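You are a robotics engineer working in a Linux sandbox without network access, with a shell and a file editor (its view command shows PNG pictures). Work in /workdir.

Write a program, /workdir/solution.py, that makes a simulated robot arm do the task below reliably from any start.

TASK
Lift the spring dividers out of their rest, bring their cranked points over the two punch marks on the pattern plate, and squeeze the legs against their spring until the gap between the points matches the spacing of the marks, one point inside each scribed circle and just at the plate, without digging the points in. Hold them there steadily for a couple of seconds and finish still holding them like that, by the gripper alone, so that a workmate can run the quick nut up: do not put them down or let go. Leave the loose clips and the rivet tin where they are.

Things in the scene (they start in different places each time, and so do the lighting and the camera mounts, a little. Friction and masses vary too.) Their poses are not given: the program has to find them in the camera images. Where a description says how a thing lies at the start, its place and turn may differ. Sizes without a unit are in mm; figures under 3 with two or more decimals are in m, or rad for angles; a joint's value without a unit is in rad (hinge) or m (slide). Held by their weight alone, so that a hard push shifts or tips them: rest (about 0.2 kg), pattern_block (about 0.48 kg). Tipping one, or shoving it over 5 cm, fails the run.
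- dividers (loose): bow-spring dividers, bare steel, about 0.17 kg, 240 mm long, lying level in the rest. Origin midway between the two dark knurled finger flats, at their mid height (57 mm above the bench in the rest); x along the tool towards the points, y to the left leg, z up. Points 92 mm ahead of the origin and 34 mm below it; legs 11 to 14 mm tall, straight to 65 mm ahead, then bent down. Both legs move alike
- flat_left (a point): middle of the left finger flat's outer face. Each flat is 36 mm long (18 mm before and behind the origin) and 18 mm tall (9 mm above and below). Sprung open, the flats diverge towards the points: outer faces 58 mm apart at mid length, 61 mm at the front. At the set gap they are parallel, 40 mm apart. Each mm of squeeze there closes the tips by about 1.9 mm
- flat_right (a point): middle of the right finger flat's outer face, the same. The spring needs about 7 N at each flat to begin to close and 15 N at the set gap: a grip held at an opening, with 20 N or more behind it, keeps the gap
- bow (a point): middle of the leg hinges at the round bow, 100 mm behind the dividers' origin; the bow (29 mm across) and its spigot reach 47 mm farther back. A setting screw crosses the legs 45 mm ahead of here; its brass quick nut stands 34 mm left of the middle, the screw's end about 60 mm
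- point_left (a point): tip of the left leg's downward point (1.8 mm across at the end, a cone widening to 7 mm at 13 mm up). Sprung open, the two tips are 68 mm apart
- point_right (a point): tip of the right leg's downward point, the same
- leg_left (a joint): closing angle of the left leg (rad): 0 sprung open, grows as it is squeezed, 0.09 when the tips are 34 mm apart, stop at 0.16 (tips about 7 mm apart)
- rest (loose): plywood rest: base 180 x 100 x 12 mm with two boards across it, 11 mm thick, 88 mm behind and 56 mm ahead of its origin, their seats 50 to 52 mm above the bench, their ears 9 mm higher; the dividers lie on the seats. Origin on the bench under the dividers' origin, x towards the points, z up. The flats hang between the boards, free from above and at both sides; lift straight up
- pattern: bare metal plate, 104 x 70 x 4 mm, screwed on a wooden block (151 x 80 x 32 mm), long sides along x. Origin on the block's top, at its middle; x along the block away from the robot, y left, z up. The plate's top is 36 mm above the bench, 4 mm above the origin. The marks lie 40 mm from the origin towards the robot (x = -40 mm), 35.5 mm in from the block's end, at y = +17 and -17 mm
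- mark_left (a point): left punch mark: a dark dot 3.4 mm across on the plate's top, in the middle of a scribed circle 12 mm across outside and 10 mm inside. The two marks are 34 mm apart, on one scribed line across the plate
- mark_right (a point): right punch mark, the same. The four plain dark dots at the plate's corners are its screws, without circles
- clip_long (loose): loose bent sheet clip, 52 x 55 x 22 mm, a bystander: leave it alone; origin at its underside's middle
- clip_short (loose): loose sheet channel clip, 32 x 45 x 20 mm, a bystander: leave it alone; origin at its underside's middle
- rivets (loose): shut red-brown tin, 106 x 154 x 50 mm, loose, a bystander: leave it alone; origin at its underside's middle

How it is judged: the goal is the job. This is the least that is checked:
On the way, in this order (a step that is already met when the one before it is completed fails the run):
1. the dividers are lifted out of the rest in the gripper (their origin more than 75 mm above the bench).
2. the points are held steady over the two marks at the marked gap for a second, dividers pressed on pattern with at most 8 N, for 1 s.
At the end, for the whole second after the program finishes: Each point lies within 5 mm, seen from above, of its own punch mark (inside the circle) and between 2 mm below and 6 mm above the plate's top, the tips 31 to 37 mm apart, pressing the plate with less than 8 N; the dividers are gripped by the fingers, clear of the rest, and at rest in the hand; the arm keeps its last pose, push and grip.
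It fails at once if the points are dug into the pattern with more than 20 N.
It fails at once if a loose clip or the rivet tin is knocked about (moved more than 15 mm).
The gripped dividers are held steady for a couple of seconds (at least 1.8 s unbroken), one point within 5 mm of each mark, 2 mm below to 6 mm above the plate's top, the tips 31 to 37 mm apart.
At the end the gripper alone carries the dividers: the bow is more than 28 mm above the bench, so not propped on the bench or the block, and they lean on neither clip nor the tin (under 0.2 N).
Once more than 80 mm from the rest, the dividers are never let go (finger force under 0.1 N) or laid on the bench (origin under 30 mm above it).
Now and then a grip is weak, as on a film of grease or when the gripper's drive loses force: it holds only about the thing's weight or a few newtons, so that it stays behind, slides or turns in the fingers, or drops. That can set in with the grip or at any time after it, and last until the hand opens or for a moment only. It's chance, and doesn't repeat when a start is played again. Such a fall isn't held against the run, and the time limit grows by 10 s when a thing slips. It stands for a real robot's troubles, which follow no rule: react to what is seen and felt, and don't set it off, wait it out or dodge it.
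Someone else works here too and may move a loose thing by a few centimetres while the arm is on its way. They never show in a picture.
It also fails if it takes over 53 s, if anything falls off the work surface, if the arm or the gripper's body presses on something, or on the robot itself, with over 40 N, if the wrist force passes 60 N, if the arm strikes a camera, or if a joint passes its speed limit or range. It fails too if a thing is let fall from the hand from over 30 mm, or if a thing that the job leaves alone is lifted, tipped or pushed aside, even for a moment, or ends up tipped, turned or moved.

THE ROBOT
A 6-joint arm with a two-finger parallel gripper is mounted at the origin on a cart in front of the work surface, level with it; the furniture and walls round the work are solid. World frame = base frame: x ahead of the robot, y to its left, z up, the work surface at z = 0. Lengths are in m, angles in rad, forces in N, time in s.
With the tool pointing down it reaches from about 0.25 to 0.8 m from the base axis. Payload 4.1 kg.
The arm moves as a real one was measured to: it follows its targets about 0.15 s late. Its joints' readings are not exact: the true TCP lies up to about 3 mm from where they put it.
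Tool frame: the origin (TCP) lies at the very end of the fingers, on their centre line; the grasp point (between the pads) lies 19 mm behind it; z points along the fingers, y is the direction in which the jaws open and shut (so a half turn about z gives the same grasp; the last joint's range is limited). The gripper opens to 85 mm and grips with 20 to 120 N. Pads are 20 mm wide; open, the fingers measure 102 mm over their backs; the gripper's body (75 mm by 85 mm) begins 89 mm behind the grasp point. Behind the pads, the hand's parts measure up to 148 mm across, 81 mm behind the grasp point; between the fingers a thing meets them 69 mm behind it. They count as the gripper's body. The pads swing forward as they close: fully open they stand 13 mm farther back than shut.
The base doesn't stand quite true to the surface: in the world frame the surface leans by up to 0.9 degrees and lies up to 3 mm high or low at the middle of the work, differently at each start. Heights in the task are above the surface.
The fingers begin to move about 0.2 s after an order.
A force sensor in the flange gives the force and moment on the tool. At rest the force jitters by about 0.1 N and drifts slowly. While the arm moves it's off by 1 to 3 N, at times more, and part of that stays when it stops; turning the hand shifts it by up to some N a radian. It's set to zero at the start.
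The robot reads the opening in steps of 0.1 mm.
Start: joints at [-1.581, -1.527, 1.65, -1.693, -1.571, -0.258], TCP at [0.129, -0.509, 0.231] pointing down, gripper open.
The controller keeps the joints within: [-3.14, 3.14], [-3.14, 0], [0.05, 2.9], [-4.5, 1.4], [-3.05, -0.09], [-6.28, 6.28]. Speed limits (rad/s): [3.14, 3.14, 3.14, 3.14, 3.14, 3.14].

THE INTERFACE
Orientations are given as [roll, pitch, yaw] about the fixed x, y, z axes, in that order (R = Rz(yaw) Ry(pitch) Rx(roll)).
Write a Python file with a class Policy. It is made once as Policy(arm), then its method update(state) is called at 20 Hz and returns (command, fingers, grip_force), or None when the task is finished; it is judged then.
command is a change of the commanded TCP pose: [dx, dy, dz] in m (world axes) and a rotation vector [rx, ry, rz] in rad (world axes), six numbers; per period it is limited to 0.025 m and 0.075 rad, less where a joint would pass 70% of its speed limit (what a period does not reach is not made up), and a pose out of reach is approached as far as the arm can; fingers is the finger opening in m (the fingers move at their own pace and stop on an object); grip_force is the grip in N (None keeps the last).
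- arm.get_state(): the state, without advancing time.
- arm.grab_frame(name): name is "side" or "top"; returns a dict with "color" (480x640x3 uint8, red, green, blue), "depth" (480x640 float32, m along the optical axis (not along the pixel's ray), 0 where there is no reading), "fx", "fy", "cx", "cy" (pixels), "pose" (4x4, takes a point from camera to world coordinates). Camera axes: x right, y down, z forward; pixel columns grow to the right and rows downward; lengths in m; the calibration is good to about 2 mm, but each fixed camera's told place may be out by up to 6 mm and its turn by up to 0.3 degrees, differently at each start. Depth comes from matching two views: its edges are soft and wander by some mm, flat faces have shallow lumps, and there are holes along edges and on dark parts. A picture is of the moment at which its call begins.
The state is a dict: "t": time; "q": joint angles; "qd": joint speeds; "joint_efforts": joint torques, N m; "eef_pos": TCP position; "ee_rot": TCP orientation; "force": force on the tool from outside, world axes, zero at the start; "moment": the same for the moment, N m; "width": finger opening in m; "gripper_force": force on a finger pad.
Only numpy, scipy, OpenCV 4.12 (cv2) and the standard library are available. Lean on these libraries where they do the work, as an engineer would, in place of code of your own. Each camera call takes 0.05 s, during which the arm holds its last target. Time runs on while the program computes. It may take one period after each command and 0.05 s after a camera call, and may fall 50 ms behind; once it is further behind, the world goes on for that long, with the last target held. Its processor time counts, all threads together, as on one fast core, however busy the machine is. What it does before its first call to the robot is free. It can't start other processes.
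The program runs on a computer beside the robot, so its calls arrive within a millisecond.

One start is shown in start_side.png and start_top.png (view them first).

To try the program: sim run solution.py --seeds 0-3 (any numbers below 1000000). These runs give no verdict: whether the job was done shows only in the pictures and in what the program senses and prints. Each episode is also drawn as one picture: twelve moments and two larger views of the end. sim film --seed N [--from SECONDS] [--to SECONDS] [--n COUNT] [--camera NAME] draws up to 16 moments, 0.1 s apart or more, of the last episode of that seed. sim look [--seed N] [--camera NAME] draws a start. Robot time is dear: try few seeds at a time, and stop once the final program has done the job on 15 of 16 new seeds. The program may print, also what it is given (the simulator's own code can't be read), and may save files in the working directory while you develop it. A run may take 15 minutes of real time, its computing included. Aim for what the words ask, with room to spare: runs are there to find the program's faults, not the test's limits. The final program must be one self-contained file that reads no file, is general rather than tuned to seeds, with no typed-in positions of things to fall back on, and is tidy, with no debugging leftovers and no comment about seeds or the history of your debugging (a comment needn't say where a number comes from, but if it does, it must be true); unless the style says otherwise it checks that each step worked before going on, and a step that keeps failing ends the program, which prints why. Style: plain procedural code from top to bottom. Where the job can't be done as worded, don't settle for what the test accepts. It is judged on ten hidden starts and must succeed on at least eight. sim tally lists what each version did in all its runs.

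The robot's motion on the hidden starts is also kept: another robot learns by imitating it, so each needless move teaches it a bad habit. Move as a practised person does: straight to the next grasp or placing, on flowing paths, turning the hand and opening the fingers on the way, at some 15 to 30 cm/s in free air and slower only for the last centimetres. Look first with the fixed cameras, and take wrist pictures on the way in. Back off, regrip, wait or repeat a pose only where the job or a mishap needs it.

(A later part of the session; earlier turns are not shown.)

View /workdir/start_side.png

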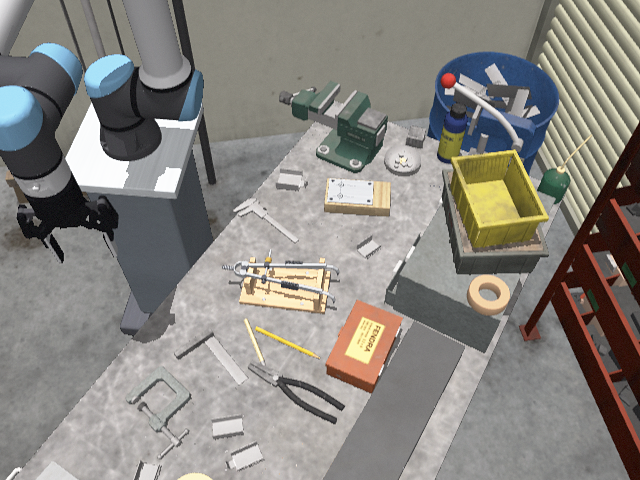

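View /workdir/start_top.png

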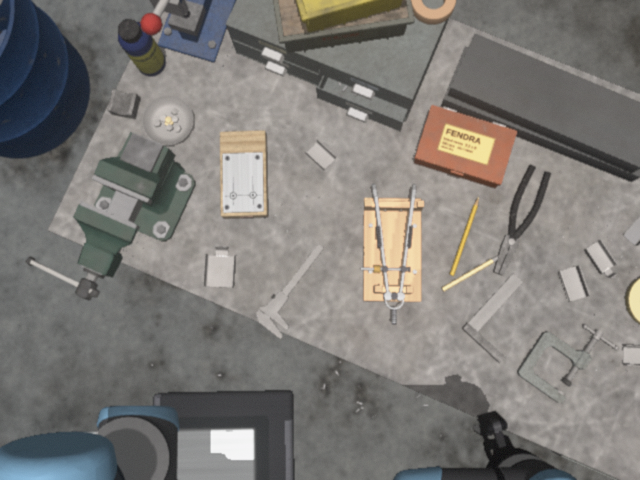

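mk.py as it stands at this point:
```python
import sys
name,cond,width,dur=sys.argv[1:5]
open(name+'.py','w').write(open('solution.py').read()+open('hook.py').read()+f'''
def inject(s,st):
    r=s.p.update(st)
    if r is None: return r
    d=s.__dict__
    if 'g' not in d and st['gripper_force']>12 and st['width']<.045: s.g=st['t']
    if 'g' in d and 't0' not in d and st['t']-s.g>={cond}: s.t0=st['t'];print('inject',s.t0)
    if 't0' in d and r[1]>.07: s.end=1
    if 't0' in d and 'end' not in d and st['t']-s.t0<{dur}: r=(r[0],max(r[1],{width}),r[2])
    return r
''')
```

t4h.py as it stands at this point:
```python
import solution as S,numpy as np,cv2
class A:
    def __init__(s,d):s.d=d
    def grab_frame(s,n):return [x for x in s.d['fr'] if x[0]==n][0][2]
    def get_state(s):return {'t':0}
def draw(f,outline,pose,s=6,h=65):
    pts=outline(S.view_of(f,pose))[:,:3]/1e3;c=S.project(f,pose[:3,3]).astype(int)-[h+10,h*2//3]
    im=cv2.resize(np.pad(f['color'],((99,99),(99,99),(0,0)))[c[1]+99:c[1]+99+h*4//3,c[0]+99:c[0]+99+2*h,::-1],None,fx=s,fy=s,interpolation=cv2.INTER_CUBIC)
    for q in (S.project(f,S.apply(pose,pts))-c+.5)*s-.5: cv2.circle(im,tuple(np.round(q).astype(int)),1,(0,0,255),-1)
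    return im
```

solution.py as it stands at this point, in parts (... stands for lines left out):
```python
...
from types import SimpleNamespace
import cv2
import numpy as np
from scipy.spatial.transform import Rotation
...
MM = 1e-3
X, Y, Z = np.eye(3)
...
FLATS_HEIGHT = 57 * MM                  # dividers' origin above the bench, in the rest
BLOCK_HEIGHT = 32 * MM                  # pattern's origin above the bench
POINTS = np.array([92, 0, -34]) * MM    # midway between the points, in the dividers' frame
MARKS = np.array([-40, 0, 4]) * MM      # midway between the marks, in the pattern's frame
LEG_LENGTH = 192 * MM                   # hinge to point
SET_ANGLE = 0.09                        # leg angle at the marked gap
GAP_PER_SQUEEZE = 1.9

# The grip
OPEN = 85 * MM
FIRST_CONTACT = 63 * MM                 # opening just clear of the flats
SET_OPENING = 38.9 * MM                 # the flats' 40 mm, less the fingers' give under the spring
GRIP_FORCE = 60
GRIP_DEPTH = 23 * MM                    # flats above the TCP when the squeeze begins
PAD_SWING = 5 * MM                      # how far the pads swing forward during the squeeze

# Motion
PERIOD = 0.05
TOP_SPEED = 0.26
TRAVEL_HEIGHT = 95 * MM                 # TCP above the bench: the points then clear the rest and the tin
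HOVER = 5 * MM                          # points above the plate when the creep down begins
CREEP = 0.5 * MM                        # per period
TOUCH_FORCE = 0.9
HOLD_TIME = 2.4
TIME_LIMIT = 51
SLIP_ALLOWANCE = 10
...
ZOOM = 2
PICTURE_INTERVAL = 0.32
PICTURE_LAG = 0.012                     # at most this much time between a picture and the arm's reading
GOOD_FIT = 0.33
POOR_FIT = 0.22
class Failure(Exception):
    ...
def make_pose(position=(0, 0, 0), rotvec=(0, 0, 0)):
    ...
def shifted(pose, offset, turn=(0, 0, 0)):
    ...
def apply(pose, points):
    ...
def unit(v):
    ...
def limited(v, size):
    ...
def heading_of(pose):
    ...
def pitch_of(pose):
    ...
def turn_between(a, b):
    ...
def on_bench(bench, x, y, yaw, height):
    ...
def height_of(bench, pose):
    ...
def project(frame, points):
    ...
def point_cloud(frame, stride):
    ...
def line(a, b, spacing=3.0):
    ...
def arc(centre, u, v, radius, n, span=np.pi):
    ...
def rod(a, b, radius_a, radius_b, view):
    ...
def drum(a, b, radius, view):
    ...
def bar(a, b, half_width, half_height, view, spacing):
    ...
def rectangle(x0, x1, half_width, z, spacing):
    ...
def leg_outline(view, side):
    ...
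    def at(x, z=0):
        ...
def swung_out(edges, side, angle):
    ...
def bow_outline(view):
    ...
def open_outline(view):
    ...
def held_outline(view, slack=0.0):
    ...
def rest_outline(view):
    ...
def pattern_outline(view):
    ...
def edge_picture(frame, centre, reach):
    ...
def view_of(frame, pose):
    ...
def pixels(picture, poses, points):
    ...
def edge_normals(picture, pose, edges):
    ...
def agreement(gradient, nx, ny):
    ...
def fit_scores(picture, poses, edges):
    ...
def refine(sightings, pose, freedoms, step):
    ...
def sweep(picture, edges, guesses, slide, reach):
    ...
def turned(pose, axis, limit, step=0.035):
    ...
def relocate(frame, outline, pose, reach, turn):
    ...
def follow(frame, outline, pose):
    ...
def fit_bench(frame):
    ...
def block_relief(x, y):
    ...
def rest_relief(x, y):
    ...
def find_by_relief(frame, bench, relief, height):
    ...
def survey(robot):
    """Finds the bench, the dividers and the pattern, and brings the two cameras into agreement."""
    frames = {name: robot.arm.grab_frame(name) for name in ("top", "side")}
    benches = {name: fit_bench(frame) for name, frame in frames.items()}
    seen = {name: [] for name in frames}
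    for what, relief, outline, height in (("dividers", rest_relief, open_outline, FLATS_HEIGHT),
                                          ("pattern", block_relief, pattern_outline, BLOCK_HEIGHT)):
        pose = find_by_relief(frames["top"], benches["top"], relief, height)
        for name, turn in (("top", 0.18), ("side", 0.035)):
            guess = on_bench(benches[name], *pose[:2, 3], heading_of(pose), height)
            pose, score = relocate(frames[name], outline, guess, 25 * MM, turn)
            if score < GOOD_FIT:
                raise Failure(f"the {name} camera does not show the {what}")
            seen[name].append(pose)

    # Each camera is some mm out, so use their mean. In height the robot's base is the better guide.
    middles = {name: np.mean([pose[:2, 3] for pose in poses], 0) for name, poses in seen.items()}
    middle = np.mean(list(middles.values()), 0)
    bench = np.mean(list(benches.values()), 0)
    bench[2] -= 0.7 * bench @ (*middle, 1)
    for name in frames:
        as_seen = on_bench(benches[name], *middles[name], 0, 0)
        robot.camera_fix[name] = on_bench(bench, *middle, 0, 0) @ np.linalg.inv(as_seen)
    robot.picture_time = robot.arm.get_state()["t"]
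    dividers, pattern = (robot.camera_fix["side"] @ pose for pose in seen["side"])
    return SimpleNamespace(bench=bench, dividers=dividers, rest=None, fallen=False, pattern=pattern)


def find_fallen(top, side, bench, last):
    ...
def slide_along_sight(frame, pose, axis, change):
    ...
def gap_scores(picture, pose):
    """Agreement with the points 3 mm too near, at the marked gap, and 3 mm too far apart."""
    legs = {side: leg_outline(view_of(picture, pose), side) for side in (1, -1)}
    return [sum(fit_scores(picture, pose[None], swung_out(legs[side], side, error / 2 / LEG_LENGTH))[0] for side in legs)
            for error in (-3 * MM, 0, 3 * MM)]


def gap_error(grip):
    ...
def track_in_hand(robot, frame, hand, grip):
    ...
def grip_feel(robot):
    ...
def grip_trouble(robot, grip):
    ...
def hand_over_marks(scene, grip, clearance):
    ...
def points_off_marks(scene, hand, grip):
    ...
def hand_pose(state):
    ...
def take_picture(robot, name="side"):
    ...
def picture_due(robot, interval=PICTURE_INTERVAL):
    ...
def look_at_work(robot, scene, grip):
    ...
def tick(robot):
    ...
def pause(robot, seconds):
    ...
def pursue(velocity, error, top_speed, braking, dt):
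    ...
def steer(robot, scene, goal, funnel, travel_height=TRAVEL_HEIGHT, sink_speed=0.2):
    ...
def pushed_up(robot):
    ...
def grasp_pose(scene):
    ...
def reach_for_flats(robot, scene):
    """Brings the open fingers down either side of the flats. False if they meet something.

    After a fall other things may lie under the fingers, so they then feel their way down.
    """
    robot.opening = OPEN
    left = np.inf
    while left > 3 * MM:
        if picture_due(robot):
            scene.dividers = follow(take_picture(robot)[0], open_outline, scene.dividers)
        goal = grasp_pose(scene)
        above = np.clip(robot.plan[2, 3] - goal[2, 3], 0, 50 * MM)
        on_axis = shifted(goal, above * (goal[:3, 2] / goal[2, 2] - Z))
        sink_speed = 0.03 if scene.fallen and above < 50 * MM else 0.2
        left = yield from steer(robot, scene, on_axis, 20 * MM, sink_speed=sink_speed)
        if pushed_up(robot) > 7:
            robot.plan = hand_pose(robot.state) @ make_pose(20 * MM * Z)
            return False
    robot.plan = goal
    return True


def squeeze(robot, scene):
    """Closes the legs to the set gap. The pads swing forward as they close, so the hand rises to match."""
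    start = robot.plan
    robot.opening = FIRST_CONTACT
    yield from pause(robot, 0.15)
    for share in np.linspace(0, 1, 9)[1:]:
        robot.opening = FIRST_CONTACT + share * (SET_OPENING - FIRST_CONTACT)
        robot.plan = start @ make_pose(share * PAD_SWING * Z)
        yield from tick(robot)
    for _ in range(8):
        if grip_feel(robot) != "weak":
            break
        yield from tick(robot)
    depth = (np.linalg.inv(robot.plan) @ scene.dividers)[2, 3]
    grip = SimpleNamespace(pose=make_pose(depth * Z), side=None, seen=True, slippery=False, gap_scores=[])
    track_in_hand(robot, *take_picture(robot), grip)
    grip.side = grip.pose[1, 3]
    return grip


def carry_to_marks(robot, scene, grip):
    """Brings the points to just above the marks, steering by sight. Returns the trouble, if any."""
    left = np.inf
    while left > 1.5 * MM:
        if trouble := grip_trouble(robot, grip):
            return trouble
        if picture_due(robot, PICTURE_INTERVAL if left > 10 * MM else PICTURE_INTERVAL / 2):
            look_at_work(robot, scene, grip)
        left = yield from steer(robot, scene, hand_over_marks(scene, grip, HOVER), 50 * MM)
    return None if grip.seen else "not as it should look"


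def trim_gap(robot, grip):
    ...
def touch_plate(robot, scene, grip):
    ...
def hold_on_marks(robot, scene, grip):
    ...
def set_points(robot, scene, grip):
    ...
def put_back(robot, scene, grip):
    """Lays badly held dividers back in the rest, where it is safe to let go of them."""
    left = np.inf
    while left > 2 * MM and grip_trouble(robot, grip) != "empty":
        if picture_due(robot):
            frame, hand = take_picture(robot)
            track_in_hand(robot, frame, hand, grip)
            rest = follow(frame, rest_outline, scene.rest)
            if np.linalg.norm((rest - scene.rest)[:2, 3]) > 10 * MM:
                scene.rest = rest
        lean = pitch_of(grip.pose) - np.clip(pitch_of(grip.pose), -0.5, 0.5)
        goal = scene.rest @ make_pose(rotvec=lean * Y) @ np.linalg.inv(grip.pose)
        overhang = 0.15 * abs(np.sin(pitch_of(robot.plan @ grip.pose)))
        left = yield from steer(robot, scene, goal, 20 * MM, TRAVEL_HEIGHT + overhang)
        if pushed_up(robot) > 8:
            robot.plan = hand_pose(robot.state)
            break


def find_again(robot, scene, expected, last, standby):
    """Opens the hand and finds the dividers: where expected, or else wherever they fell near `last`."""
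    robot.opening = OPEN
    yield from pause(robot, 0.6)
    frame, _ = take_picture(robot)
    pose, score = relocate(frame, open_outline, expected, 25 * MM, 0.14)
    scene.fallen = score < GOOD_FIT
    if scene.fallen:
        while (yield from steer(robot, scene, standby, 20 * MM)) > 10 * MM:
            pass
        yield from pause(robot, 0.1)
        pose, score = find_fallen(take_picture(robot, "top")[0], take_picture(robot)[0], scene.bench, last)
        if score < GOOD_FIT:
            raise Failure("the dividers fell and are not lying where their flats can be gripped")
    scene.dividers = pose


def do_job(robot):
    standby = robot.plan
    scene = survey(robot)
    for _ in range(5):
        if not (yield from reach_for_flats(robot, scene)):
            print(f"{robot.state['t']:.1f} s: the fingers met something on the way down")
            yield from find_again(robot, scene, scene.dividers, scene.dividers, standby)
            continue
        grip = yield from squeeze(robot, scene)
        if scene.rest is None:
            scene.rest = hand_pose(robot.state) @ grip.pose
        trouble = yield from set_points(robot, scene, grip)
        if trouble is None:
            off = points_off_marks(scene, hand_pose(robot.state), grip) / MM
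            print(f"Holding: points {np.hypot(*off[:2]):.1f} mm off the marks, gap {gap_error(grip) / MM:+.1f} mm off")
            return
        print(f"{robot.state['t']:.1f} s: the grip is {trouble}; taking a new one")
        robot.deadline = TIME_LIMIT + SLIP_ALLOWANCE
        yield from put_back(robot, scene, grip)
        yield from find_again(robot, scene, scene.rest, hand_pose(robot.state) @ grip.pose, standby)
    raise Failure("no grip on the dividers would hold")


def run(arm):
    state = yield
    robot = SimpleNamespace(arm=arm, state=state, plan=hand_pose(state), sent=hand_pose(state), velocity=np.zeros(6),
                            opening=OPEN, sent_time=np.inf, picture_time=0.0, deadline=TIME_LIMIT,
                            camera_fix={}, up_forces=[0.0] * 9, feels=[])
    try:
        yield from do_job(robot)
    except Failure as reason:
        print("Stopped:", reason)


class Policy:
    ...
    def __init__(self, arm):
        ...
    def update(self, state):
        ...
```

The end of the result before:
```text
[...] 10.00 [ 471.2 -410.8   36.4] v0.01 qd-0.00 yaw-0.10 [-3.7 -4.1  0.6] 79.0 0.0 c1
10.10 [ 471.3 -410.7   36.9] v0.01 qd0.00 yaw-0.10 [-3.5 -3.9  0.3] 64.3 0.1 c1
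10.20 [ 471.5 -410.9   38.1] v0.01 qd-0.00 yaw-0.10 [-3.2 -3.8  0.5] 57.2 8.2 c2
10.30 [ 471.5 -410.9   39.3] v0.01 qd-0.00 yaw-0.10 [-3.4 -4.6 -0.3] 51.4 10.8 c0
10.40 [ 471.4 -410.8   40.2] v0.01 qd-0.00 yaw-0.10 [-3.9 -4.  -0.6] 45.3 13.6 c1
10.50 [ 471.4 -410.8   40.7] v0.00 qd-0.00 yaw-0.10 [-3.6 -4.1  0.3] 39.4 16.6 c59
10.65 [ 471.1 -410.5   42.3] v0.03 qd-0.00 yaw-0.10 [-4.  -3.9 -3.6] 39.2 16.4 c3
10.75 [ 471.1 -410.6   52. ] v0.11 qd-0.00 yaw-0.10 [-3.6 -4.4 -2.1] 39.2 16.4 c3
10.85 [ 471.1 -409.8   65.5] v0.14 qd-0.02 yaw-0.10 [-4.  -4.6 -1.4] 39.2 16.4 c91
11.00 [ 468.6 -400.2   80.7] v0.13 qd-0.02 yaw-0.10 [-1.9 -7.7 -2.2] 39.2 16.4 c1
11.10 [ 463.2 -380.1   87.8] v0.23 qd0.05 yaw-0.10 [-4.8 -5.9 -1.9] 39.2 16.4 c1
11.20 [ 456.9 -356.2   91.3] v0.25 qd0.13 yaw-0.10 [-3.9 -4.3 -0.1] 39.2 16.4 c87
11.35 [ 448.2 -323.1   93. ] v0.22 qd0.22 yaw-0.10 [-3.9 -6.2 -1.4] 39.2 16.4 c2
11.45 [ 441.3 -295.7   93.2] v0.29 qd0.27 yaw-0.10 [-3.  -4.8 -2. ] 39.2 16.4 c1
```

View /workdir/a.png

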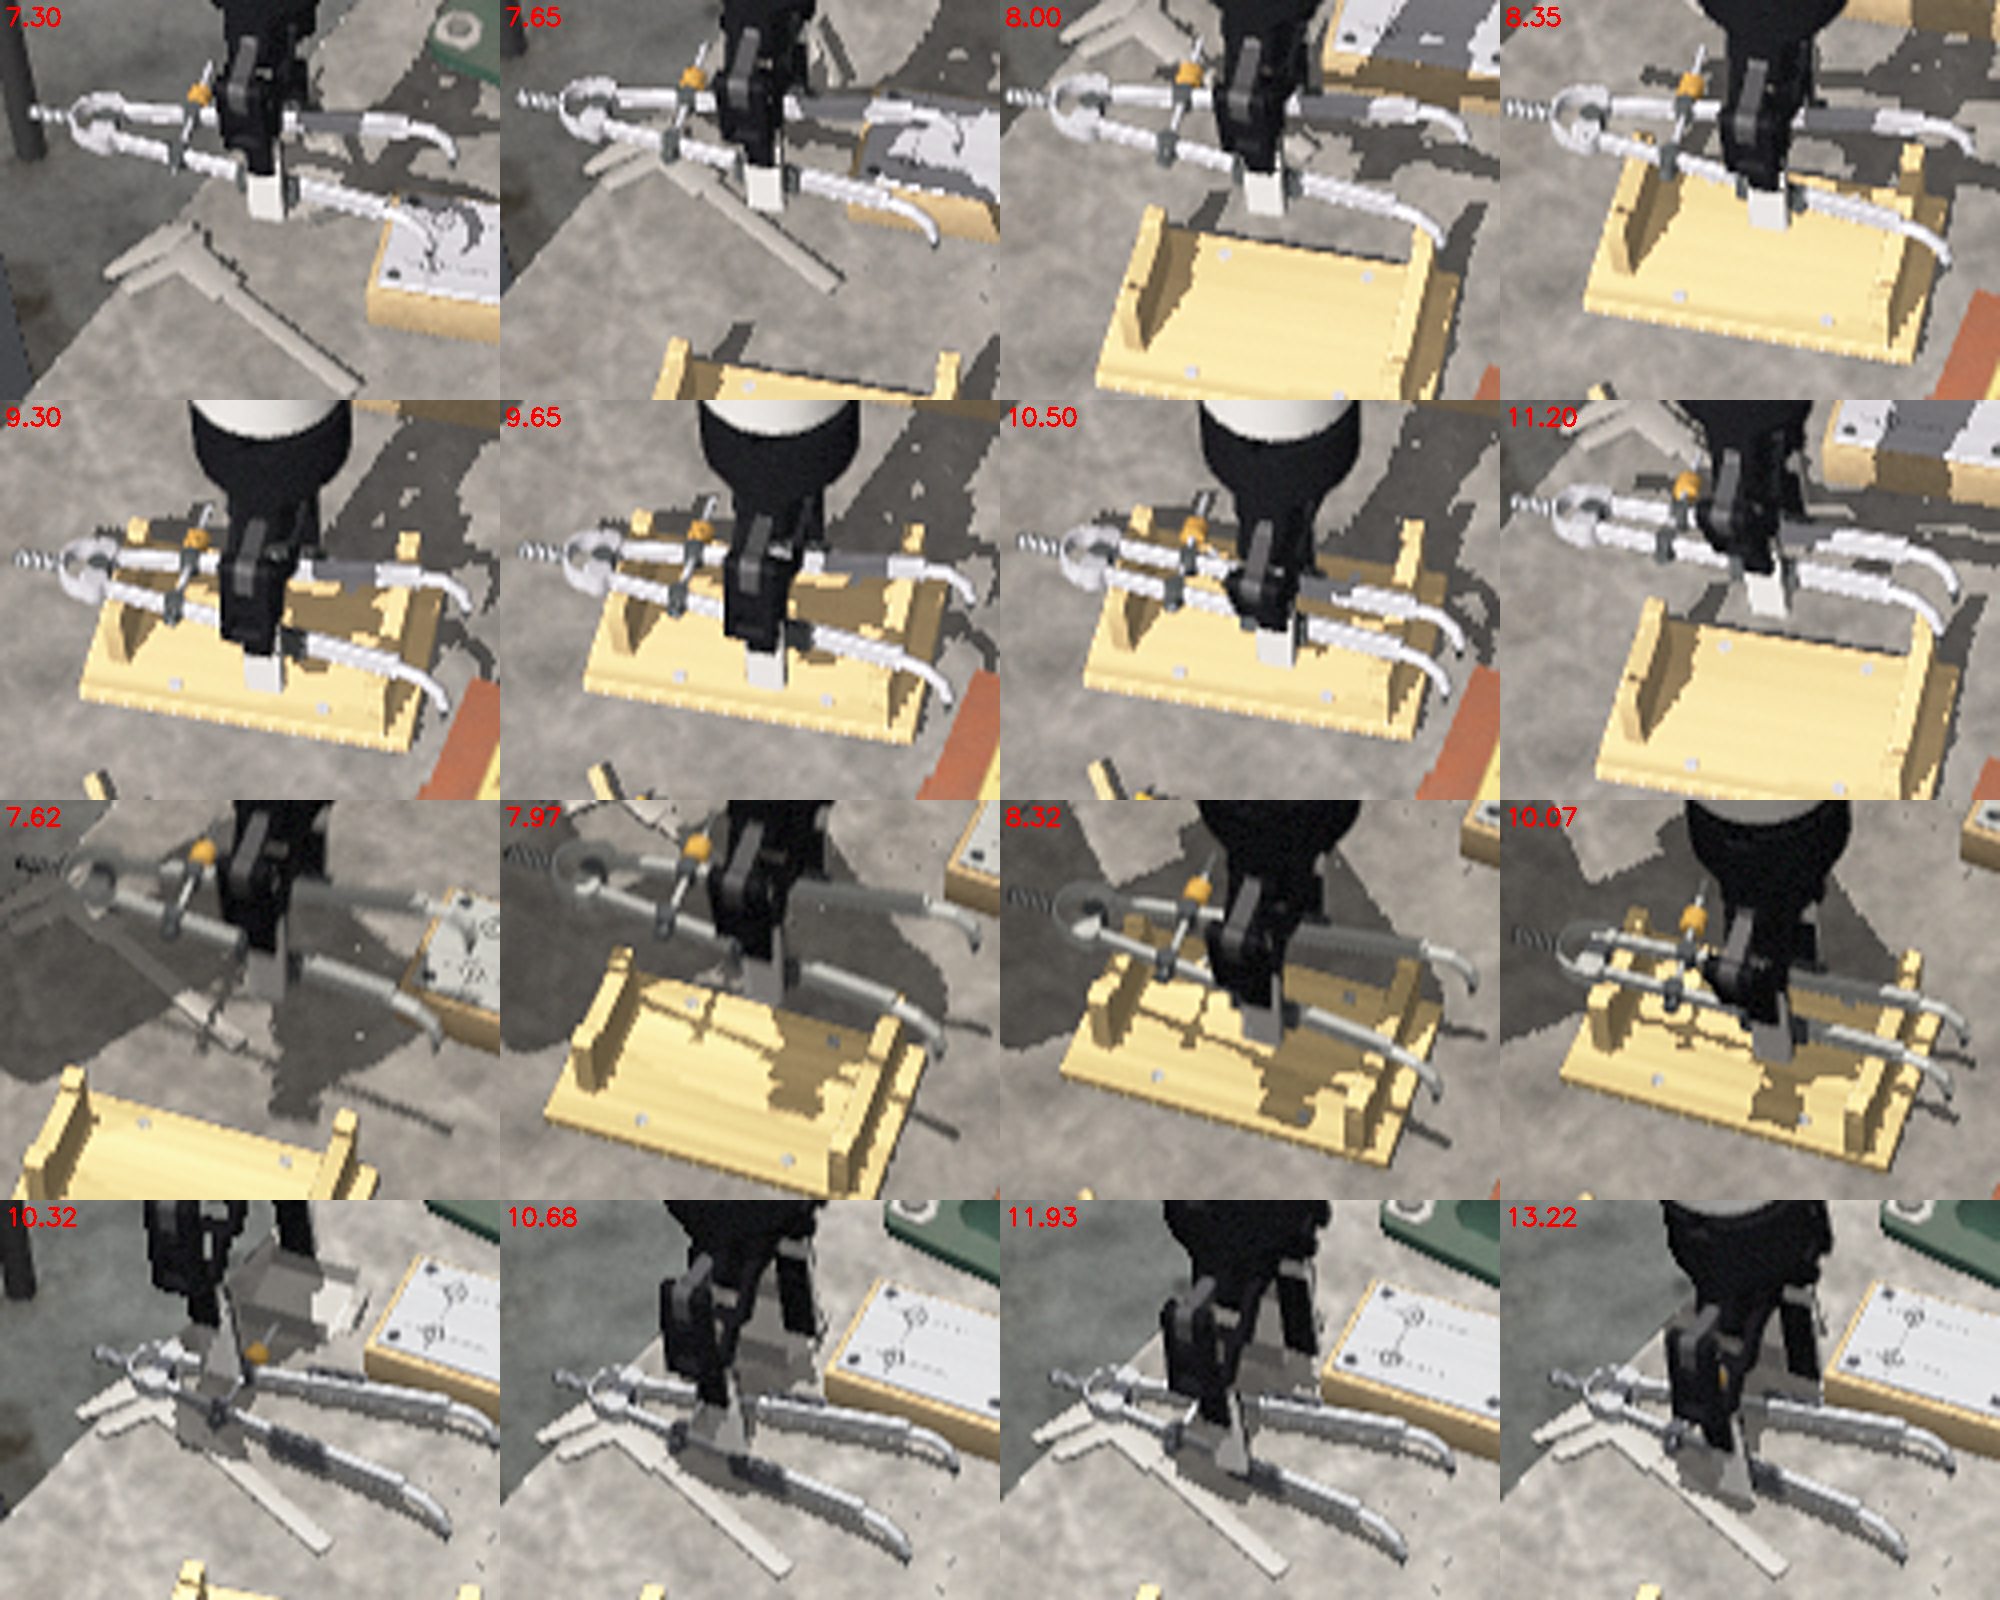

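```bash
cd /workdir; python3 - <<'E'
s=open('/workdir/solution.py').read()
def rep(a,b):
    global s
    assert s.count(a)==1,a
    s=s.replace(a,b)
rep('''            rest = follow(frame, rest_outline, scene.rest)
            if np.linalg.norm((rest - scene.rest)[:2, 3]) > 10 * MM:
                scene.rest = rest
''','''            scene.rest = follow(frame, rest_outline, scene.rest)
''')
rep('''        if pushed_up(robot) > 8:
            robot.plan = hand_pose(robot.state)''','''        if left < 30 * MM and pushed_up(robot) > 8:
            robot.plan = hand_pose(robot.state)''')
rep("rest=None, fallen=False","rest=dividers, fallen=False")
rep('''        if scene.rest is None:
            scene.rest = hand_pose(robot.state) @ grip.pose
''','''''')
rep('''    robot.opening = OPEN
    left = np.inf
    while left > 3''','''    left = np.inf
    while left > 3''')
rep('''follow(take_picture(robot)[0], open_outline, scene.dividers)
''','''follow(take_picture(robot)[0], open_outline, scene.dividers)
            if not scene.fallen:
                scene.rest = scene.dividers
''')
rep('''        sink_speed = 0.03 if scene.fallen and above < 50 * MM else 0.2
        left = yield from steer(robot, scene, on_axis, 20 * MM, sink_speed=sink_speed)
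        if pushed_up(robot) > 7:
            robot.plan = hand_pose(robot.state) @ make_pose(20 * MM * Z)
''','''        wary = scene.fallen and above < 55 * MM
        left = yield from steer(robot, scene, on_axis, 20 * MM, sink_speed=0.025 if wary else 0.2)
        if pushed_up(robot) > (4 if wary else 8):
            robot.plan = hand_pose(robot.state) @ make_pose(15 * MM * Z)
''')
rep("goal[2, 3], 0, 50 * MM)","goal[2, 3], 0, 55 * MM)")
rep('''    start = robot.plan
    robot.opening = FIRST''','''    start = robot.plan
    heel = 25 * MM * abs(scene.dividers[2, 1])      # on tilted dividers the upper leg also closes downward
    robot.opening = FIRST''')
rep("robot.plan = start @ make_pose(share * PAD_SWING * Z)","robot.plan = shifted(start @ make_pose(share * PAD_SWING * Z), share ** 2 * heel * Z)")
rep("    depth = (np.linalg.inv(robot.plan) @ scene.dividers)[2, 3]\n","    depth = (np.linalg.inv(start) @ scene.dividers)[2, 3] - PAD_SWING\n")
a=s.index("def find_again");b=s.index("def run(arm)")
s=s[:a]+'''def find_again(robot, scene, last, standby):
    """Opens the hand and finds the dividers: in the rest, or else wherever they fell near `last`."""
    robot.opening = OPEN
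    yield from pause(robot, 0.6)
    scene.dividers, score = relocate(take_picture(robot)[0], open_outline, scene.rest, 25 * MM, 0.14)
    scene.fallen = score < GOOD_FIT
    if not scene.fallen:
        return
    while (yield from steer(robot, scene, standby, 20 * MM)) > 10 * MM:
        pass
    yield from pause(robot, 0.1)
    scene.dividers, score = find_fallen(take_picture(robot, "top")[0], take_picture(robot)[0], scene.bench, last)
    if score < GOOD_FIT:
        raise Failure("the dividers fell, and are not to be seen lying right way up on the bench")


def do_job(robot):
    standby = robot.plan
    scene = survey(robot)
    for _ in range(4):
        if not (yield from reach_for_flats(robot, scene)):
            print(f"{robot.state['t']:.1f} s: the fingers met something; trying with them less wide")
            robot.opening = NARROW
            yield from pause(robot, 0.5)
            if not (yield from reach_for_flats(robot, scene)):
                yield from pause(robot, 0.5)
                raise Failure("something keeps the fingers from the flats")

        grip = yield from squeeze(robot, scene)
        trouble = yield from set_points(robot, scene, grip)
        if trouble is None:
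            off = np.linalg.norm(points_off_marks(scene, hand_pose(robot.state), grip)[:2])
            print(f"Holding: points {off / MM:.1f} mm from the marks, gap off by {gap_error(grip) / MM:+.1f} mm")
            return

        print(f"{robot.state['t']:.1f} s: the grip is {trouble}; taking a new one")
        robot.deadline = TIME_LIMIT + SLIP_ALLOWANCE
        yield from put_back(robot, scene, grip)
        yield from find_again(robot, scene, hand_pose(robot.state) @ grip.pose, standby)
    raise Failure("no grip on the dividers would hold")


'''+s[b:]
rep("OPEN = 85 * MM\n","OPEN = 85 * MM\nNARROW = 71 * MM                        # for getting past something that lies beside the flats\n")
rep('''    return [sum(fit_scores(picture, pose[None], swung_out(legs[side], side, error / 2 / LEG_LENGTH))[0] for side in legs)
            for error in (-3 * MM, 0, 3 * MM)]''','''    return [fit_scores(picture, pose[None], np.vstack([swung_out(legs[side], side, angle) for side in legs]))[0]
            for angle in np.array([-3, 0, 3]) * MM / 2 / LEG_LENGTH]''')
open('/workdir/solution.py','w').write(s)
E
awk 'length>120{print FILENAME": "FNR}' solution.py
python3 mk.py i_weak 3.2 0.0585 99; python3 mk.py i_drop2 0.35 0.066 0.25; python3 mk.py i_mom 0.6 0.0602 0.2
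sim run i_weak.py --seeds 19-20 |grep -v drawn;sim run i_drop2.py --seeds 17-18|grep -v drawn; sim run i_mom.py --seeds 21|grep -v drawn
```

```text
seed 19: ran (16.0 s, 0.1 s of it while the program computed)
  peaks (forces smoothed over 0.04 s; joint_speed as a share of its limit): {'wrist_N': 3.62, 'joint_speed': 0.27}
  printed:
    slide [0. 0. 1.] -1.3
    inject 6.25
    6.5 s: the points are not steady on the marks; setting them again
    6.8 s: the points are not steady on the marks; setting them again
    6.8 s: the grip is weak; taking a new one
    slide [0. 0. 1.] -1.8
    Holding: points 1.0 mm from the marks, gap off by -1.1 mm
    minscore 0.31 inhand [(14.35, -1.6, 4.5, 16.2, -1.9, 0.36, True, 39.2)]
    r_0.2625
seed 20: ran (16.83 s, 0.13 s of it while the program computed)
  peaks (forces smoothed over 0.04 s; joint_speed as a share of its limit): {'wrist_N': 3.42, 'joint_speed': 0.27}; upsets: ['pattern_block was moved 26 mm at 1.7 s']
  printed:
    slide [0. 0. 1.] -0.0
    inject 6.2833
    6.6 s: the points are not steady on the marks; setting them again
    6.8 s: the points are not steady on the marks; setting them again
    6.8 s: the grip is weak; taking a new one
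    slide [0. 0. 1.] 1.1
    Holding: points 1.1 mm from the marks, gap off by -0.1 mm
    minscore 0.45 inhand [(15.13, 0.6, -10.1, 19.1, 0.6, 0.46, True, 39.2)]
    r_0.2869
2 run
seed 17: ran (22.53 s, 2.08 s of it while the program computed)
  peaks (forces smoothed over 0.04 s; joint_speed as a share of its limit): {'wrist_N': 6.72, 'joint_speed': 0.38}
  printed:
    inject 3.4083
    slide [-0.  1.  0.] 11.1
    3.9 s: the grip is weak; taking a new one
    fallen [ 453.3 -307.6   30.5] [-26.5 -10.  -13.4] 0.5340154
    12.8 s: the grip is off the flats; taking a new one
    slide [0. 0. 1.] 0.8
    Holding: points 0.7 mm from the marks, gap off by -0.2 mm
    minscore 0.29 inhand [(20.88, -0.1, -5.5, 18.8, 0.2, 0.47, True, 39.2)]
    r_0.2854
seed 18: ran (22.07 s, 1.67 s of it while the program computed)
  peaks (forces smoothed over 0.04 s; joint_speed as a share of its limit): {'wrist_N': 18.95, 'joint_speed': 0.49}; upsets: ['pattern_block was moved 35 mm at 3.8 s']
  printed:
    inject 3.2917
    3.8 s: the grip is weak; taking a new one
    fallen [ 443.5 -294.    31.9] [-27.9 -10.1 -20.4] 0.519853
    12.3 s: the grip is off the flats; taking a new one
    slide [0. 0. 1.] -0.6
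    Holding: points 0.5 mm from the marks, gap off by -0.8 mm
    minscore 0.31 inhand [(20.42, -3.4, 3.8, 17.3, -1.6, 0.32, True, 39.2)]
    r_0.2465
2 run
seed 21: ran (20.13 s, 1.58 s of it while the program computed)
  peaks (forces smoothed over 0.04 s; joint_speed as a share of its limit): {'wrist_N': 17.01, 'joint_speed': 0.28}
  printed:
    inject 3.7917
    4.2 s: the grip is weak; taking a new one
    slide [ 0.3  1.  -0. ] 24.2
    fallen [ 441.2 -199.6   26.4] [ -1.1  -4.8 -15.8] 0.57836497
    11.8 s: the fingers met something; trying with them less wide
    slide [0. 0. 1.] -1.4
    Holding: points 0.8 mm from the marks, gap off by +0.2 mm
    minscore 0.23 inhand [(18.48, -1.3, 3.0, 16.2, -0.9, 0.45, True, 39.2)]
    r_0.3104
1 run
```

```bash
cd /workdir; python3 - <<'E'
s=open('/workdir/solution.py').read()
a='''the fingers met something; trying with them less wide")
            robot.opening = NARROW
'''
assert a in s
s=s.replace(a,'''the fingers met something; trying again")
            robot.opening = NARROW if scene.fallen else OPEN
''')
open('/workdir/solution.py','w').write(s)
E
cat > t10.py <<'E'
import solution as S,numpy as np,pickle,glob
from t4h import *
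for f in sorted(glob.glob('log/r_*')):
    L=pickle.load(open(f,'rb'))
    if '2691' in f: continue
    b=S.fit_bench(L['fr'][0][2]);_,st,fr=L['fr'][-1];h=S.hand_pose(st)
    p=S.on_bench(b,*S.apply(h,.132*S.X)[:2],S.heading_of(h),.032);p,sp=S.relocate(fr,S.pattern_outline,p,.02,.07)
    T=p@S.make_pose(S.MARKS-S.POINTS);e=S.held_outline(S.view_of(fr,T));e=e[e[:,0]>35];pic=S.edge_picture(fr,T[:3,3],.15);o=[]
    for side in(1,-1):
        ee=e[e[:,1]*side>0]
        q,s=max((S.refine([(pic,ee)],T@S.make_pose((x,y,0)),[0,1],.0008) for x in(-.004,0,.004) for y in(-.004,0,.004)),key=lambda r:r[1])
        o.append('%s %.2f'%(((np.linalg.inv(T)@q)[:2,3]*1e3).round(1),s) if s>.33 else 'hidden')
    print(f,'%.2f'%sp,o)
E
python3 t10.py; sed -n '/^# -* the dividers in the hand/,$p' solution.py
```

```text
log/r_0.2465.pkl 0.87 ['[6.2 1.1] 0.34', '[6.2 0.3] 0.39']
log/r_0.2596.pkl 0.71 ['hidden', '[0.  1.6] 0.54']
log/r_0.2601.pkl 0.87 ['[-4.8 -0.8] 0.46', '[6.2 0.8] 0.49']
log/r_0.2622.pkl 0.86 ['[ 0.3 -4.3] 0.39', '[-4.8  2.4] 0.43']
log/r_0.2625.pkl 0.80 ['[ 6.2 -1.1] 0.40', '[-2.9  4. ] 0.46']
log/r_0.2696.pkl 0.82 ['[-5.1 -0.8] 0.42', '[-4.8 -1.1] 0.48']
log/r_0.2698.pkl 0.79 ['[ 5.3 -0.8] 0.38', '[-1.3  1.3] 0.49']
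log/r_0.2736.pkl 0.85 ['[6.2 2.4] 0.46', '[6.2 2.1] 0.56']
log/r_0.2752.pkl 0.81 ['hidden', '[0.3 1.1] 0.49']
log/r_0.2753.pkl 0.80 ['[-1.9 -5.1] 0.38', '[-3.   2.2] 0.52']
log/r_0.2807.pkl 0.69 ['hidden', '[ 1.3 -5.1] 0.54']
log/r_0.2844.pkl 0.90 ['[ 0.5 -5.9] 0.51', '[-3.5  1.9] 0.60']
log/r_0.2854.pkl 0.82 ['hidden', '[0.2 0.5] 0.55']
log/r_0.2869.pkl 0.82 ['hidden', '[-5.4  4.3] 0.40']
log/r_0.2918.pkl 0.90 ['[6.2 1.9] 0.38', '[6.2 1.8] 0.60']
log/r_0.2960.pkl 1.01 ['[-4.8 -0.8] 0.43', '[-6.2 -0.3] 0.64']
log/r_0.3049.pkl 0.98 ['[ 0.3 -6.2] 0.42', '[-1.9  0.5] 0.52']
log/r_0.3067.pkl 0.83 ['[-6.2  1.3] 0.48', '[-3.5  0.8] 0.61']
log/r_0.3095.pkl 0.66 ['hidden', 'hidden']
log/r_0.3104.pkl 0.97 ['[ 0.  -0.3] 0.56', '[-6.2  0. ] 0.68']
# ---------------------------------------------------------------- the dividers in the hand

def slide_along_sight(frame, pose, axis, change):
    """Moves a pose along the camera's line of sight, which leaves its picture as it is."""
    sight = pose[:3, 3] - frame["pose"][:3, 3]
    return shifted(pose, sight * change / (sight @ axis))


def gap_scores(picture, pose):
    """Agreement with the points 3 mm too near, at the marked gap, and 3 mm too far apart."""
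    legs = {side: leg_outline(view_of(picture, pose), side) for side in (1, -1)}
    return [fit_scores(picture, pose[None], np.vstack([swung_out(legs[side], side, angle) for side in legs]))[0]
            for angle in np.array([-3, 0, 3]) * MM / 2 / LEG_LENGTH]


def gap_error(grip):
    """How much too far apart the points are: the peak of a parabola through the mean scores."""
    narrow, right, wide = np.mean(grip.gap_scores, 0)
    return 3 * MM * np.clip((wide - narrow) / max(2 * (2 * right - narrow - wide), 1e-6), -1, 1)


def track_in_hand(robot, frame, hand, grip):
    """Updates grip.pose, the dividers in the hand as the side camera sees them.

    The pads fix their roll and yaw. A small sideways change is the camera's error and is taken
    up; a large one cannot be real, and means that they slid up or down the pads.
    """
    pose = hand @ grip.pose
    picture = edge_picture(frame, apply(pose, -25 * MM * X), 0.15)
    slack = np.clip((robot.state["width"] - robot.opening) * GAP_PER_SQUEEZE / 2 / LEG_LENGTH, 0, SET_ANGLE)
    edges = held_outline(view_of(frame, pose), slack)
    found, score = refine([(picture, edges)], pose, [0, 1, 4], 0.9 * MM)
    guesses = turned(pose, Y, 0.3 if score > POOR_FIT else 1.0, 0.025)
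    guess, _ = sweep(picture, edges, guesses, hand[:3, :2].T, 20 * MM)
    moved, moved_score = refine([(picture, edges)], guess, [0, 1, 4], 0.9 * MM)
    if moved_score > 1.03 * score:
        found, score = moved, moved_score
    grip.seen = score > POOR_FIT
    if not grip.seen:
        return
    if grip.side is not None:
        sideways = (np.linalg.inv(hand) @ found)[1, 3] - grip.side
        if abs(sideways) > 4 * MM + PICTURE_LAG * np.linalg.norm(robot.velocity[:3]):
            found = slide_along_sight(frame, found, hand[:3, 1], -sideways)
    grip.pose = np.linalg.inv(hand) @ found
    if grip_feel(robot) == "firm":
        grip.gap_scores.append(gap_scores(picture, found))


def grip_feel(robot):
    """'weak' if the spring forces the pads apart, 'empty' with nothing between them, else 'firm'."""
    if robot.state["width"] > robot.opening + 1.5 * MM:
        return "weak"
    return "firm" if robot.state["gripper_force"] > 3 else "empty"


def grip_trouble(robot, grip):
    """What is wrong with the grip, or None."""
    for feel, periods in (("empty", 2), ("weak", 5)):
        if robot.feels[-periods:] == [feel] * periods:
            return feel
    along, _, depth = grip.pose[:3, 3]
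    if abs(along) > 15 * MM or depth < 10 * MM or abs(pitch_of(grip.pose)) > 0.4:
        return "off the flats"
    return None


def hand_over_marks(scene, grip, clearance):
    """The hand pose that puts the points `clearance` above the marks, the dividers near level."""
    lean = np.clip(pitch_of(grip.pose), -0.07, 0.07)
    tool = scene.pattern @ make_pose(MARKS + clearance * Z, lean * Y) @ make_pose(-POINTS)
    return tool @ np.linalg.inv(grip.pose)


def points_off_marks(scene, hand, grip):
    """From the marks to the points, in the pattern's axes."""
    return apply(np.linalg.inv(scene.pattern) @ hand @ grip.pose, POINTS) - MARKS


# ---------------------------------------------------------------- moving and looking

def hand_pose(state):
    """The TCP, with x forward and z up when the fingers point down."""
    pose = make_pose(state["eef_pos"])
    pose[:3, :3] = Rotation.from_euler("xyz", state["ee_rot"]).as_matrix() * (1, -1, -1)
    return pose


def take_picture(robot, name="side"):
    """A frame, and the hand's pose at that moment."""
    state = robot.arm.get_state()
    frame = robot.arm.grab_frame(name)
    robot.picture_time = state["t"]
    return {**frame, "pose": robot.camera_fix[name] @ frame["pose"]}, hand_pose(state)


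def picture_due(robot, interval=PICTURE_INTERVAL):
    return robot.state["t"] - robot.picture_time > interval


def look_at_work(robot, scene, grip):
    """Updates the dividers in the hand and the pattern from one picture."""
    frame, hand = take_picture(robot)
    track_in_hand(robot, frame, hand, grip)
    scene.pattern = follow(frame, pattern_outline, scene.pattern)
    return frame, hand


def tick(robot):
    """One control period: sends the arm towards robot.plan and reads the new state."""
    move = limited(robot.plan[:3, 3] - robot.sent[:3, 3], 0.024)
    turn = limited(turn_between(robot.sent, robot.plan), 0.07)
    robot.sent = shifted(robot.sent, move, turn)
    robot.sent_time = robot.arm.get_state()["t"]
    robot.state = yield np.r_[move, turn], robot.opening, GRIP_FORCE
    robot.up_forces.append(robot.state["force"][2])
    robot.feels.append(grip_feel(robot))
    if robot.state["t"] > robot.deadline:
        raise Failure("time is up")


def pause(robot, seconds):
    robot.velocity[:] = 0
    for _ in range(round(seconds / PERIOD)):
        yield from tick(robot)


def pursue(velocity, error, top_speed, braking, dt):
    """Next velocity towards a target: bounded speed and acceleration, easing in at the end."""
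    ease = braking * 0.1
    speed = min(top_speed, np.sqrt(2 * braking * np.linalg.norm(error) + ease ** 2) - ease)
    return velocity + limited(unit(error) * speed - velocity, 1.3 * braking * dt)


def steer(robot, scene, goal, funnel, travel_height=TRAVEL_HEIGHT, sink_speed=0.2):
    """One period along an arch to the goal: up clear of things, across, and down within `funnel`.

    Returns the distance left.
    """
    dt = np.clip(robot.arm.get_state()["t"] - robot.sent_time, PERIOD, 2 * PERIOD)
    error = goal[:3, 3] - robot.plan[:3, 3]
    turn = turn_between(robot.plan, goal)
    across = np.linalg.norm(error[:2]) + 0.05 * np.linalg.norm(turn)
    arch = max(0.0, travel_height - height_of(scene.bench, goal)) * np.clip((across - 3 * MM) / funnel, 0, 1)
    arch = max(arch, min(-error[2], arch + 0.5 * (across - funnel)))
    clear = np.clip((height_of(scene.bench, robot.plan) - travel_height + 0.033) / 0.022, 0, 1)
    freedom = max(clear, 0.15 if across < 3 * MM + funnel else 0.0)
    v = robot.velocity
    v[:2] = pursue(v[:2], error[:2], TOP_SPEED * freedom, 0.7, dt)
    v[2:3] = pursue(v[2:3], error[2:] + arch, 0.2 if error[2] + arch > 0 else sink_speed, 0.7, dt)
    v[3:] = pursue(v[3:], turn, 1.2 * freedom, 3.5, dt)
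    robot.plan = shifted(robot.plan, v[:3] * dt, v[3:] * dt)
    yield from tick(robot)
    return np.linalg.norm(goal[:3, 3] - robot.plan[:3, 3]) + 0.05 * np.linalg.norm(turn)


def pushed_up(robot):
    """Rise of the upward force on the tool over the last few periods."""
    return np.mean(robot.up_forces[-2:]) - np.median(robot.up_forces[-9:-3])


# ---------------------------------------------------------------- the steps of the job

def grasp_pose(scene):
    """The hand pose round the flats, as deep as leaves the lower fingertip clear of the bench."""
    axes_up = abs(scene.dividers[2, :3])
    room = height_of(scene.bench, scene.dividers) - 6 * MM - axes_up[:2] @ (10 * MM, 37 * MM)
    depth = min(GRIP_DEPTH, room / axes_up[2] + PAD_SWING)
    if depth < 10 * MM or scene.dividers[2, 2] < 0.75:
        raise Failure("the dividers lie so that the fingers cannot reach their flats")
    return scene.dividers @ make_pose(-depth * Z)


def reach_for_flats(robot, scene):
    """Brings the open fingers down either side of the flats. False if they meet something.

    After a fall other things may lie under the fingers, so they then feel their way down.
    """
    left = np.inf
    while left > 3 * MM:
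        if picture_due(robot):
            scene.dividers = follow(take_picture(robot)[0], open_outline, scene.dividers)
            if not scene.fallen:
                scene.rest = scene.dividers
        goal = grasp_pose(scene)
        above = np.clip(robot.plan[2, 3] - goal[2, 3], 0, 55 * MM)
        on_axis = shifted(goal, above * (goal[:3, 2] / goal[2, 2] - Z))
        wary = scene.fallen and above < 55 * MM
        left = yield from steer(robot, scene, on_axis, 20 * MM, sink_speed=0.025 if wary else 0.2)
        if pushed_up(robot) > (4 if wary else 8):
            robot.plan = hand_pose(robot.state) @ make_pose(15 * MM * Z)
            return False
    robot.plan = goal
    return True


def squeeze(robot, scene):
    """Closes the legs to the set gap. The pads swing forward as they close, so the hand rises to match."""
    start = robot.plan
    heel = 25 * MM * abs(scene.dividers[2, 1])      # on tilted dividers the upper leg also closes downward
    robot.opening = FIRST_CONTACT
    yield from pause(robot, 0.15)
    for share in np.linspace(0, 1, 9)[1:]:
        robot.opening = FIRST_CONTACT + share * (SET_OPENING - FIRST_CONTACT)
        robot.plan = shifted(start @ make_pose(share * PAD_SWING * Z), share ** 2 * heel * Z)
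        yield from tick(robot)
    for _ in range(8):
        if grip_feel(robot) != "weak":
            break
        yield from tick(robot)
    depth = (np.linalg.inv(start) @ scene.dividers)[2, 3] - PAD_SWING
    grip = SimpleNamespace(pose=make_pose(depth * Z), side=None, seen=True, slippery=False, gap_scores=[])
    track_in_hand(robot, *take_picture(robot), grip)
    grip.side = grip.pose[1, 3]
    return grip


def carry_to_marks(robot, scene, grip):
    """Brings the points to just above the marks, steering by sight. Returns the trouble, if any."""
    left = np.inf
    while left > 1.5 * MM:
        if trouble := grip_trouble(robot, grip):
            return trouble
        if picture_due(robot, PICTURE_INTERVAL if left > 10 * MM else PICTURE_INTERVAL / 2):
            look_at_work(robot, scene, grip)
        left = yield from steer(robot, scene, hand_over_marks(scene, grip, HOVER), 50 * MM)
    return None if grip.seen else "not as it should look"


def trim_gap(robot, grip):
    """Corrects the opening if several pictures agree that the gap is well off the marks' spacing."""
    if len(grip.gap_scores) >= 4 and abs(gap_error(grip)) > 1.8 * MM:
        robot.opening = np.clip(robot.opening - 0.7 * gap_error(grip) / GAP_PER_SQUEEZE,
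                                SET_OPENING - 1 * MM, SET_OPENING + 1 * MM)
        grip.gap_scores.clear()


def touch_plate(robot, scene, grip):
    """Creeps down until the points meet the plate, and takes their height from that. False if they don't."""
    robot.velocity[:] = 0
    points_in_hand = apply(grip.pose, POINTS)[2]
    overtravel = (2 if grip.slippery else 6) * MM
    felt = False
    for n in range(round((HOVER + overtravel) / CREEP)):
        robot.plan = shifted(robot.plan, -CREEP * Z)
        yield from tick(robot)
        if grip_trouble(robot, grip):
            return False
        if felt := n > 3 and pushed_up(robot) > TOUCH_FORCE:
            robot.plan = shifted(robot.plan, (robot.state["eef_pos"][2] - robot.plan[2, 3]) * Z)
            break
    yield from pause(robot, 0.25)
    frame, hand = look_at_work(robot, scene, grip)

    # In a slippery grip the plate tips the dividers up with too little force to feel.
    tipped_up = apply(grip.pose, POINTS)[2] - points_in_hand > 0.4 * overtravel
    grip.slippery = tipped_up and not felt
    true_height = 0 if felt or tipped_up else HOVER
    change = true_height - points_off_marks(scene, hand, grip)[2]
    grip.pose = np.linalg.inv(hand) @ slide_along_sight(frame, hand @ grip.pose, Z, change)
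    grip.side = grip.pose[1, 3]
    return felt or tipped_up


def hold_on_marks(robot, scene, grip):
    """Keeps still and watches. False as soon as the points are off the marks or the grip changes."""
    until = robot.state["t"] + HOLD_TIME
    offsets = [points_off_marks(scene, hand_pose(robot.state), grip)]
    while robot.state["t"] < until:
        off = np.mean(offsets[-2:], 0)
        if np.linalg.norm(off[:2]) > 2.5 * MM or abs(off[2]) > 3 * MM:
            return False
        if grip_feel(robot) != "firm" or grip_trouble(robot, grip) or not grip.seen:
            return False
        if picture_due(robot):
            offsets.append(points_off_marks(scene, look_at_work(robot, scene, grip)[1], grip))
        yield from tick(robot)
    return True


def set_points(robot, scene, grip):
    """Carries the dividers over, touches down and holds. Returns the trouble with the grip, if any."""
    for _ in range(6):
        if trouble := (yield from carry_to_marks(robot, scene, grip)):
            return trouble
        trim_gap(robot, grip)
        if (yield from touch_plate(robot, scene, grip)) and (yield from hold_on_marks(robot, scene, grip)):
            return None
        print(f"{robot.state['t']:.1f} s: the points are not steady on the marks; setting them again")
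    raise Failure("the points will not stay on the marks")


def put_back(robot, scene, grip):
    """Lays badly held dividers back in the rest, where it is safe to let go of them."""
    left = np.inf
    while left > 2 * MM and grip_trouble(robot, grip) != "empty":
        if picture_due(robot):
            frame, hand = take_picture(robot)
            track_in_hand(robot, frame, hand, grip)
            scene.rest = follow(frame, rest_outline, scene.rest)
        lean = pitch_of(grip.pose) - np.clip(pitch_of(grip.pose), -0.5, 0.5)
        goal = scene.rest @ make_pose(rotvec=lean * Y) @ np.linalg.inv(grip.pose)
        overhang = 0.15 * abs(np.sin(pitch_of(robot.plan @ grip.pose)))
        left = yield from steer(robot, scene, goal, 20 * MM, TRAVEL_HEIGHT + overhang)
        if left < 30 * MM and pushed_up(robot) > 8:
            robot.plan = hand_pose(robot.state)
            break


def find_again(robot, scene, last, standby):
    """Opens the hand and finds the dividers: in the rest, or else wherever they fell near `last`."""
    robot.opening = OPEN
    yield from pause(robot, 0.6)
    scene.dividers, score = relocate(take_picture(robot)[0], open_outline, scene.rest, 25 * MM, 0.14)
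    scene.fallen = score < GOOD_FIT
    if not scene.fallen:
        return
    while (yield from steer(robot, scene, standby, 20 * MM)) > 10 * MM:
        pass
    yield from pause(robot, 0.1)
    scene.dividers, score = find_fallen(take_picture(robot, "top")[0], take_picture(robot)[0], scene.bench, last)
    if score < GOOD_FIT:
        raise Failure("the dividers fell, and are not to be seen lying right way up on the bench")


def do_job(robot):
    standby = robot.plan
    scene = survey(robot)
    for _ in range(4):
        if not (yield from reach_for_flats(robot, scene)):
            print(f"{robot.state['t']:.1f} s: the fingers met something; trying again")
            robot.opening = NARROW if scene.fallen else OPEN
            yield from pause(robot, 0.5)
            if not (yield from reach_for_flats(robot, scene)):
                yield from pause(robot, 0.5)
                raise Failure("something keeps the fingers from the flats")

        grip = yield from squeeze(robot, scene)
        trouble = yield from set_points(robot, scene, grip)
        if trouble is None:
            off = np.linalg.norm(points_off_marks(scene, hand_pose(robot.state), grip)[:2])
            print(f"Holding: points {off / MM:.1f} mm from the marks, gap off by {gap_error(grip) / MM:+.1f} mm")
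            return

        print(f"{robot.state['t']:.1f} s: the grip is {trouble}; taking a new one")
        robot.deadline = TIME_LIMIT + SLIP_ALLOWANCE
        yield from put_back(robot, scene, grip)
        yield from find_again(robot, scene, hand_pose(robot.state) @ grip.pose, standby)
    raise Failure("no grip on the dividers would hold")


def run(arm):
    state = yield
    robot = SimpleNamespace(arm=arm, state=state, plan=hand_pose(state), sent=hand_pose(state), velocity=np.zeros(6),
                            opening=OPEN, sent_time=np.inf, picture_time=0.0, deadline=TIME_LIMIT,
                            camera_fix={}, up_forces=[0.0] * 9, feels=[])
    try:
        yield from do_job(robot)
    except Failure as reason:
        print("Stopped:", reason)


class Policy:
    """Runs the job one control period at a time."""

    def __init__(self, arm):
        self.job = run(arm)
        next(self.job)

    def update(self, state):
        try:
            return self.job.send(state)
        except StopIteration:
            return None
```

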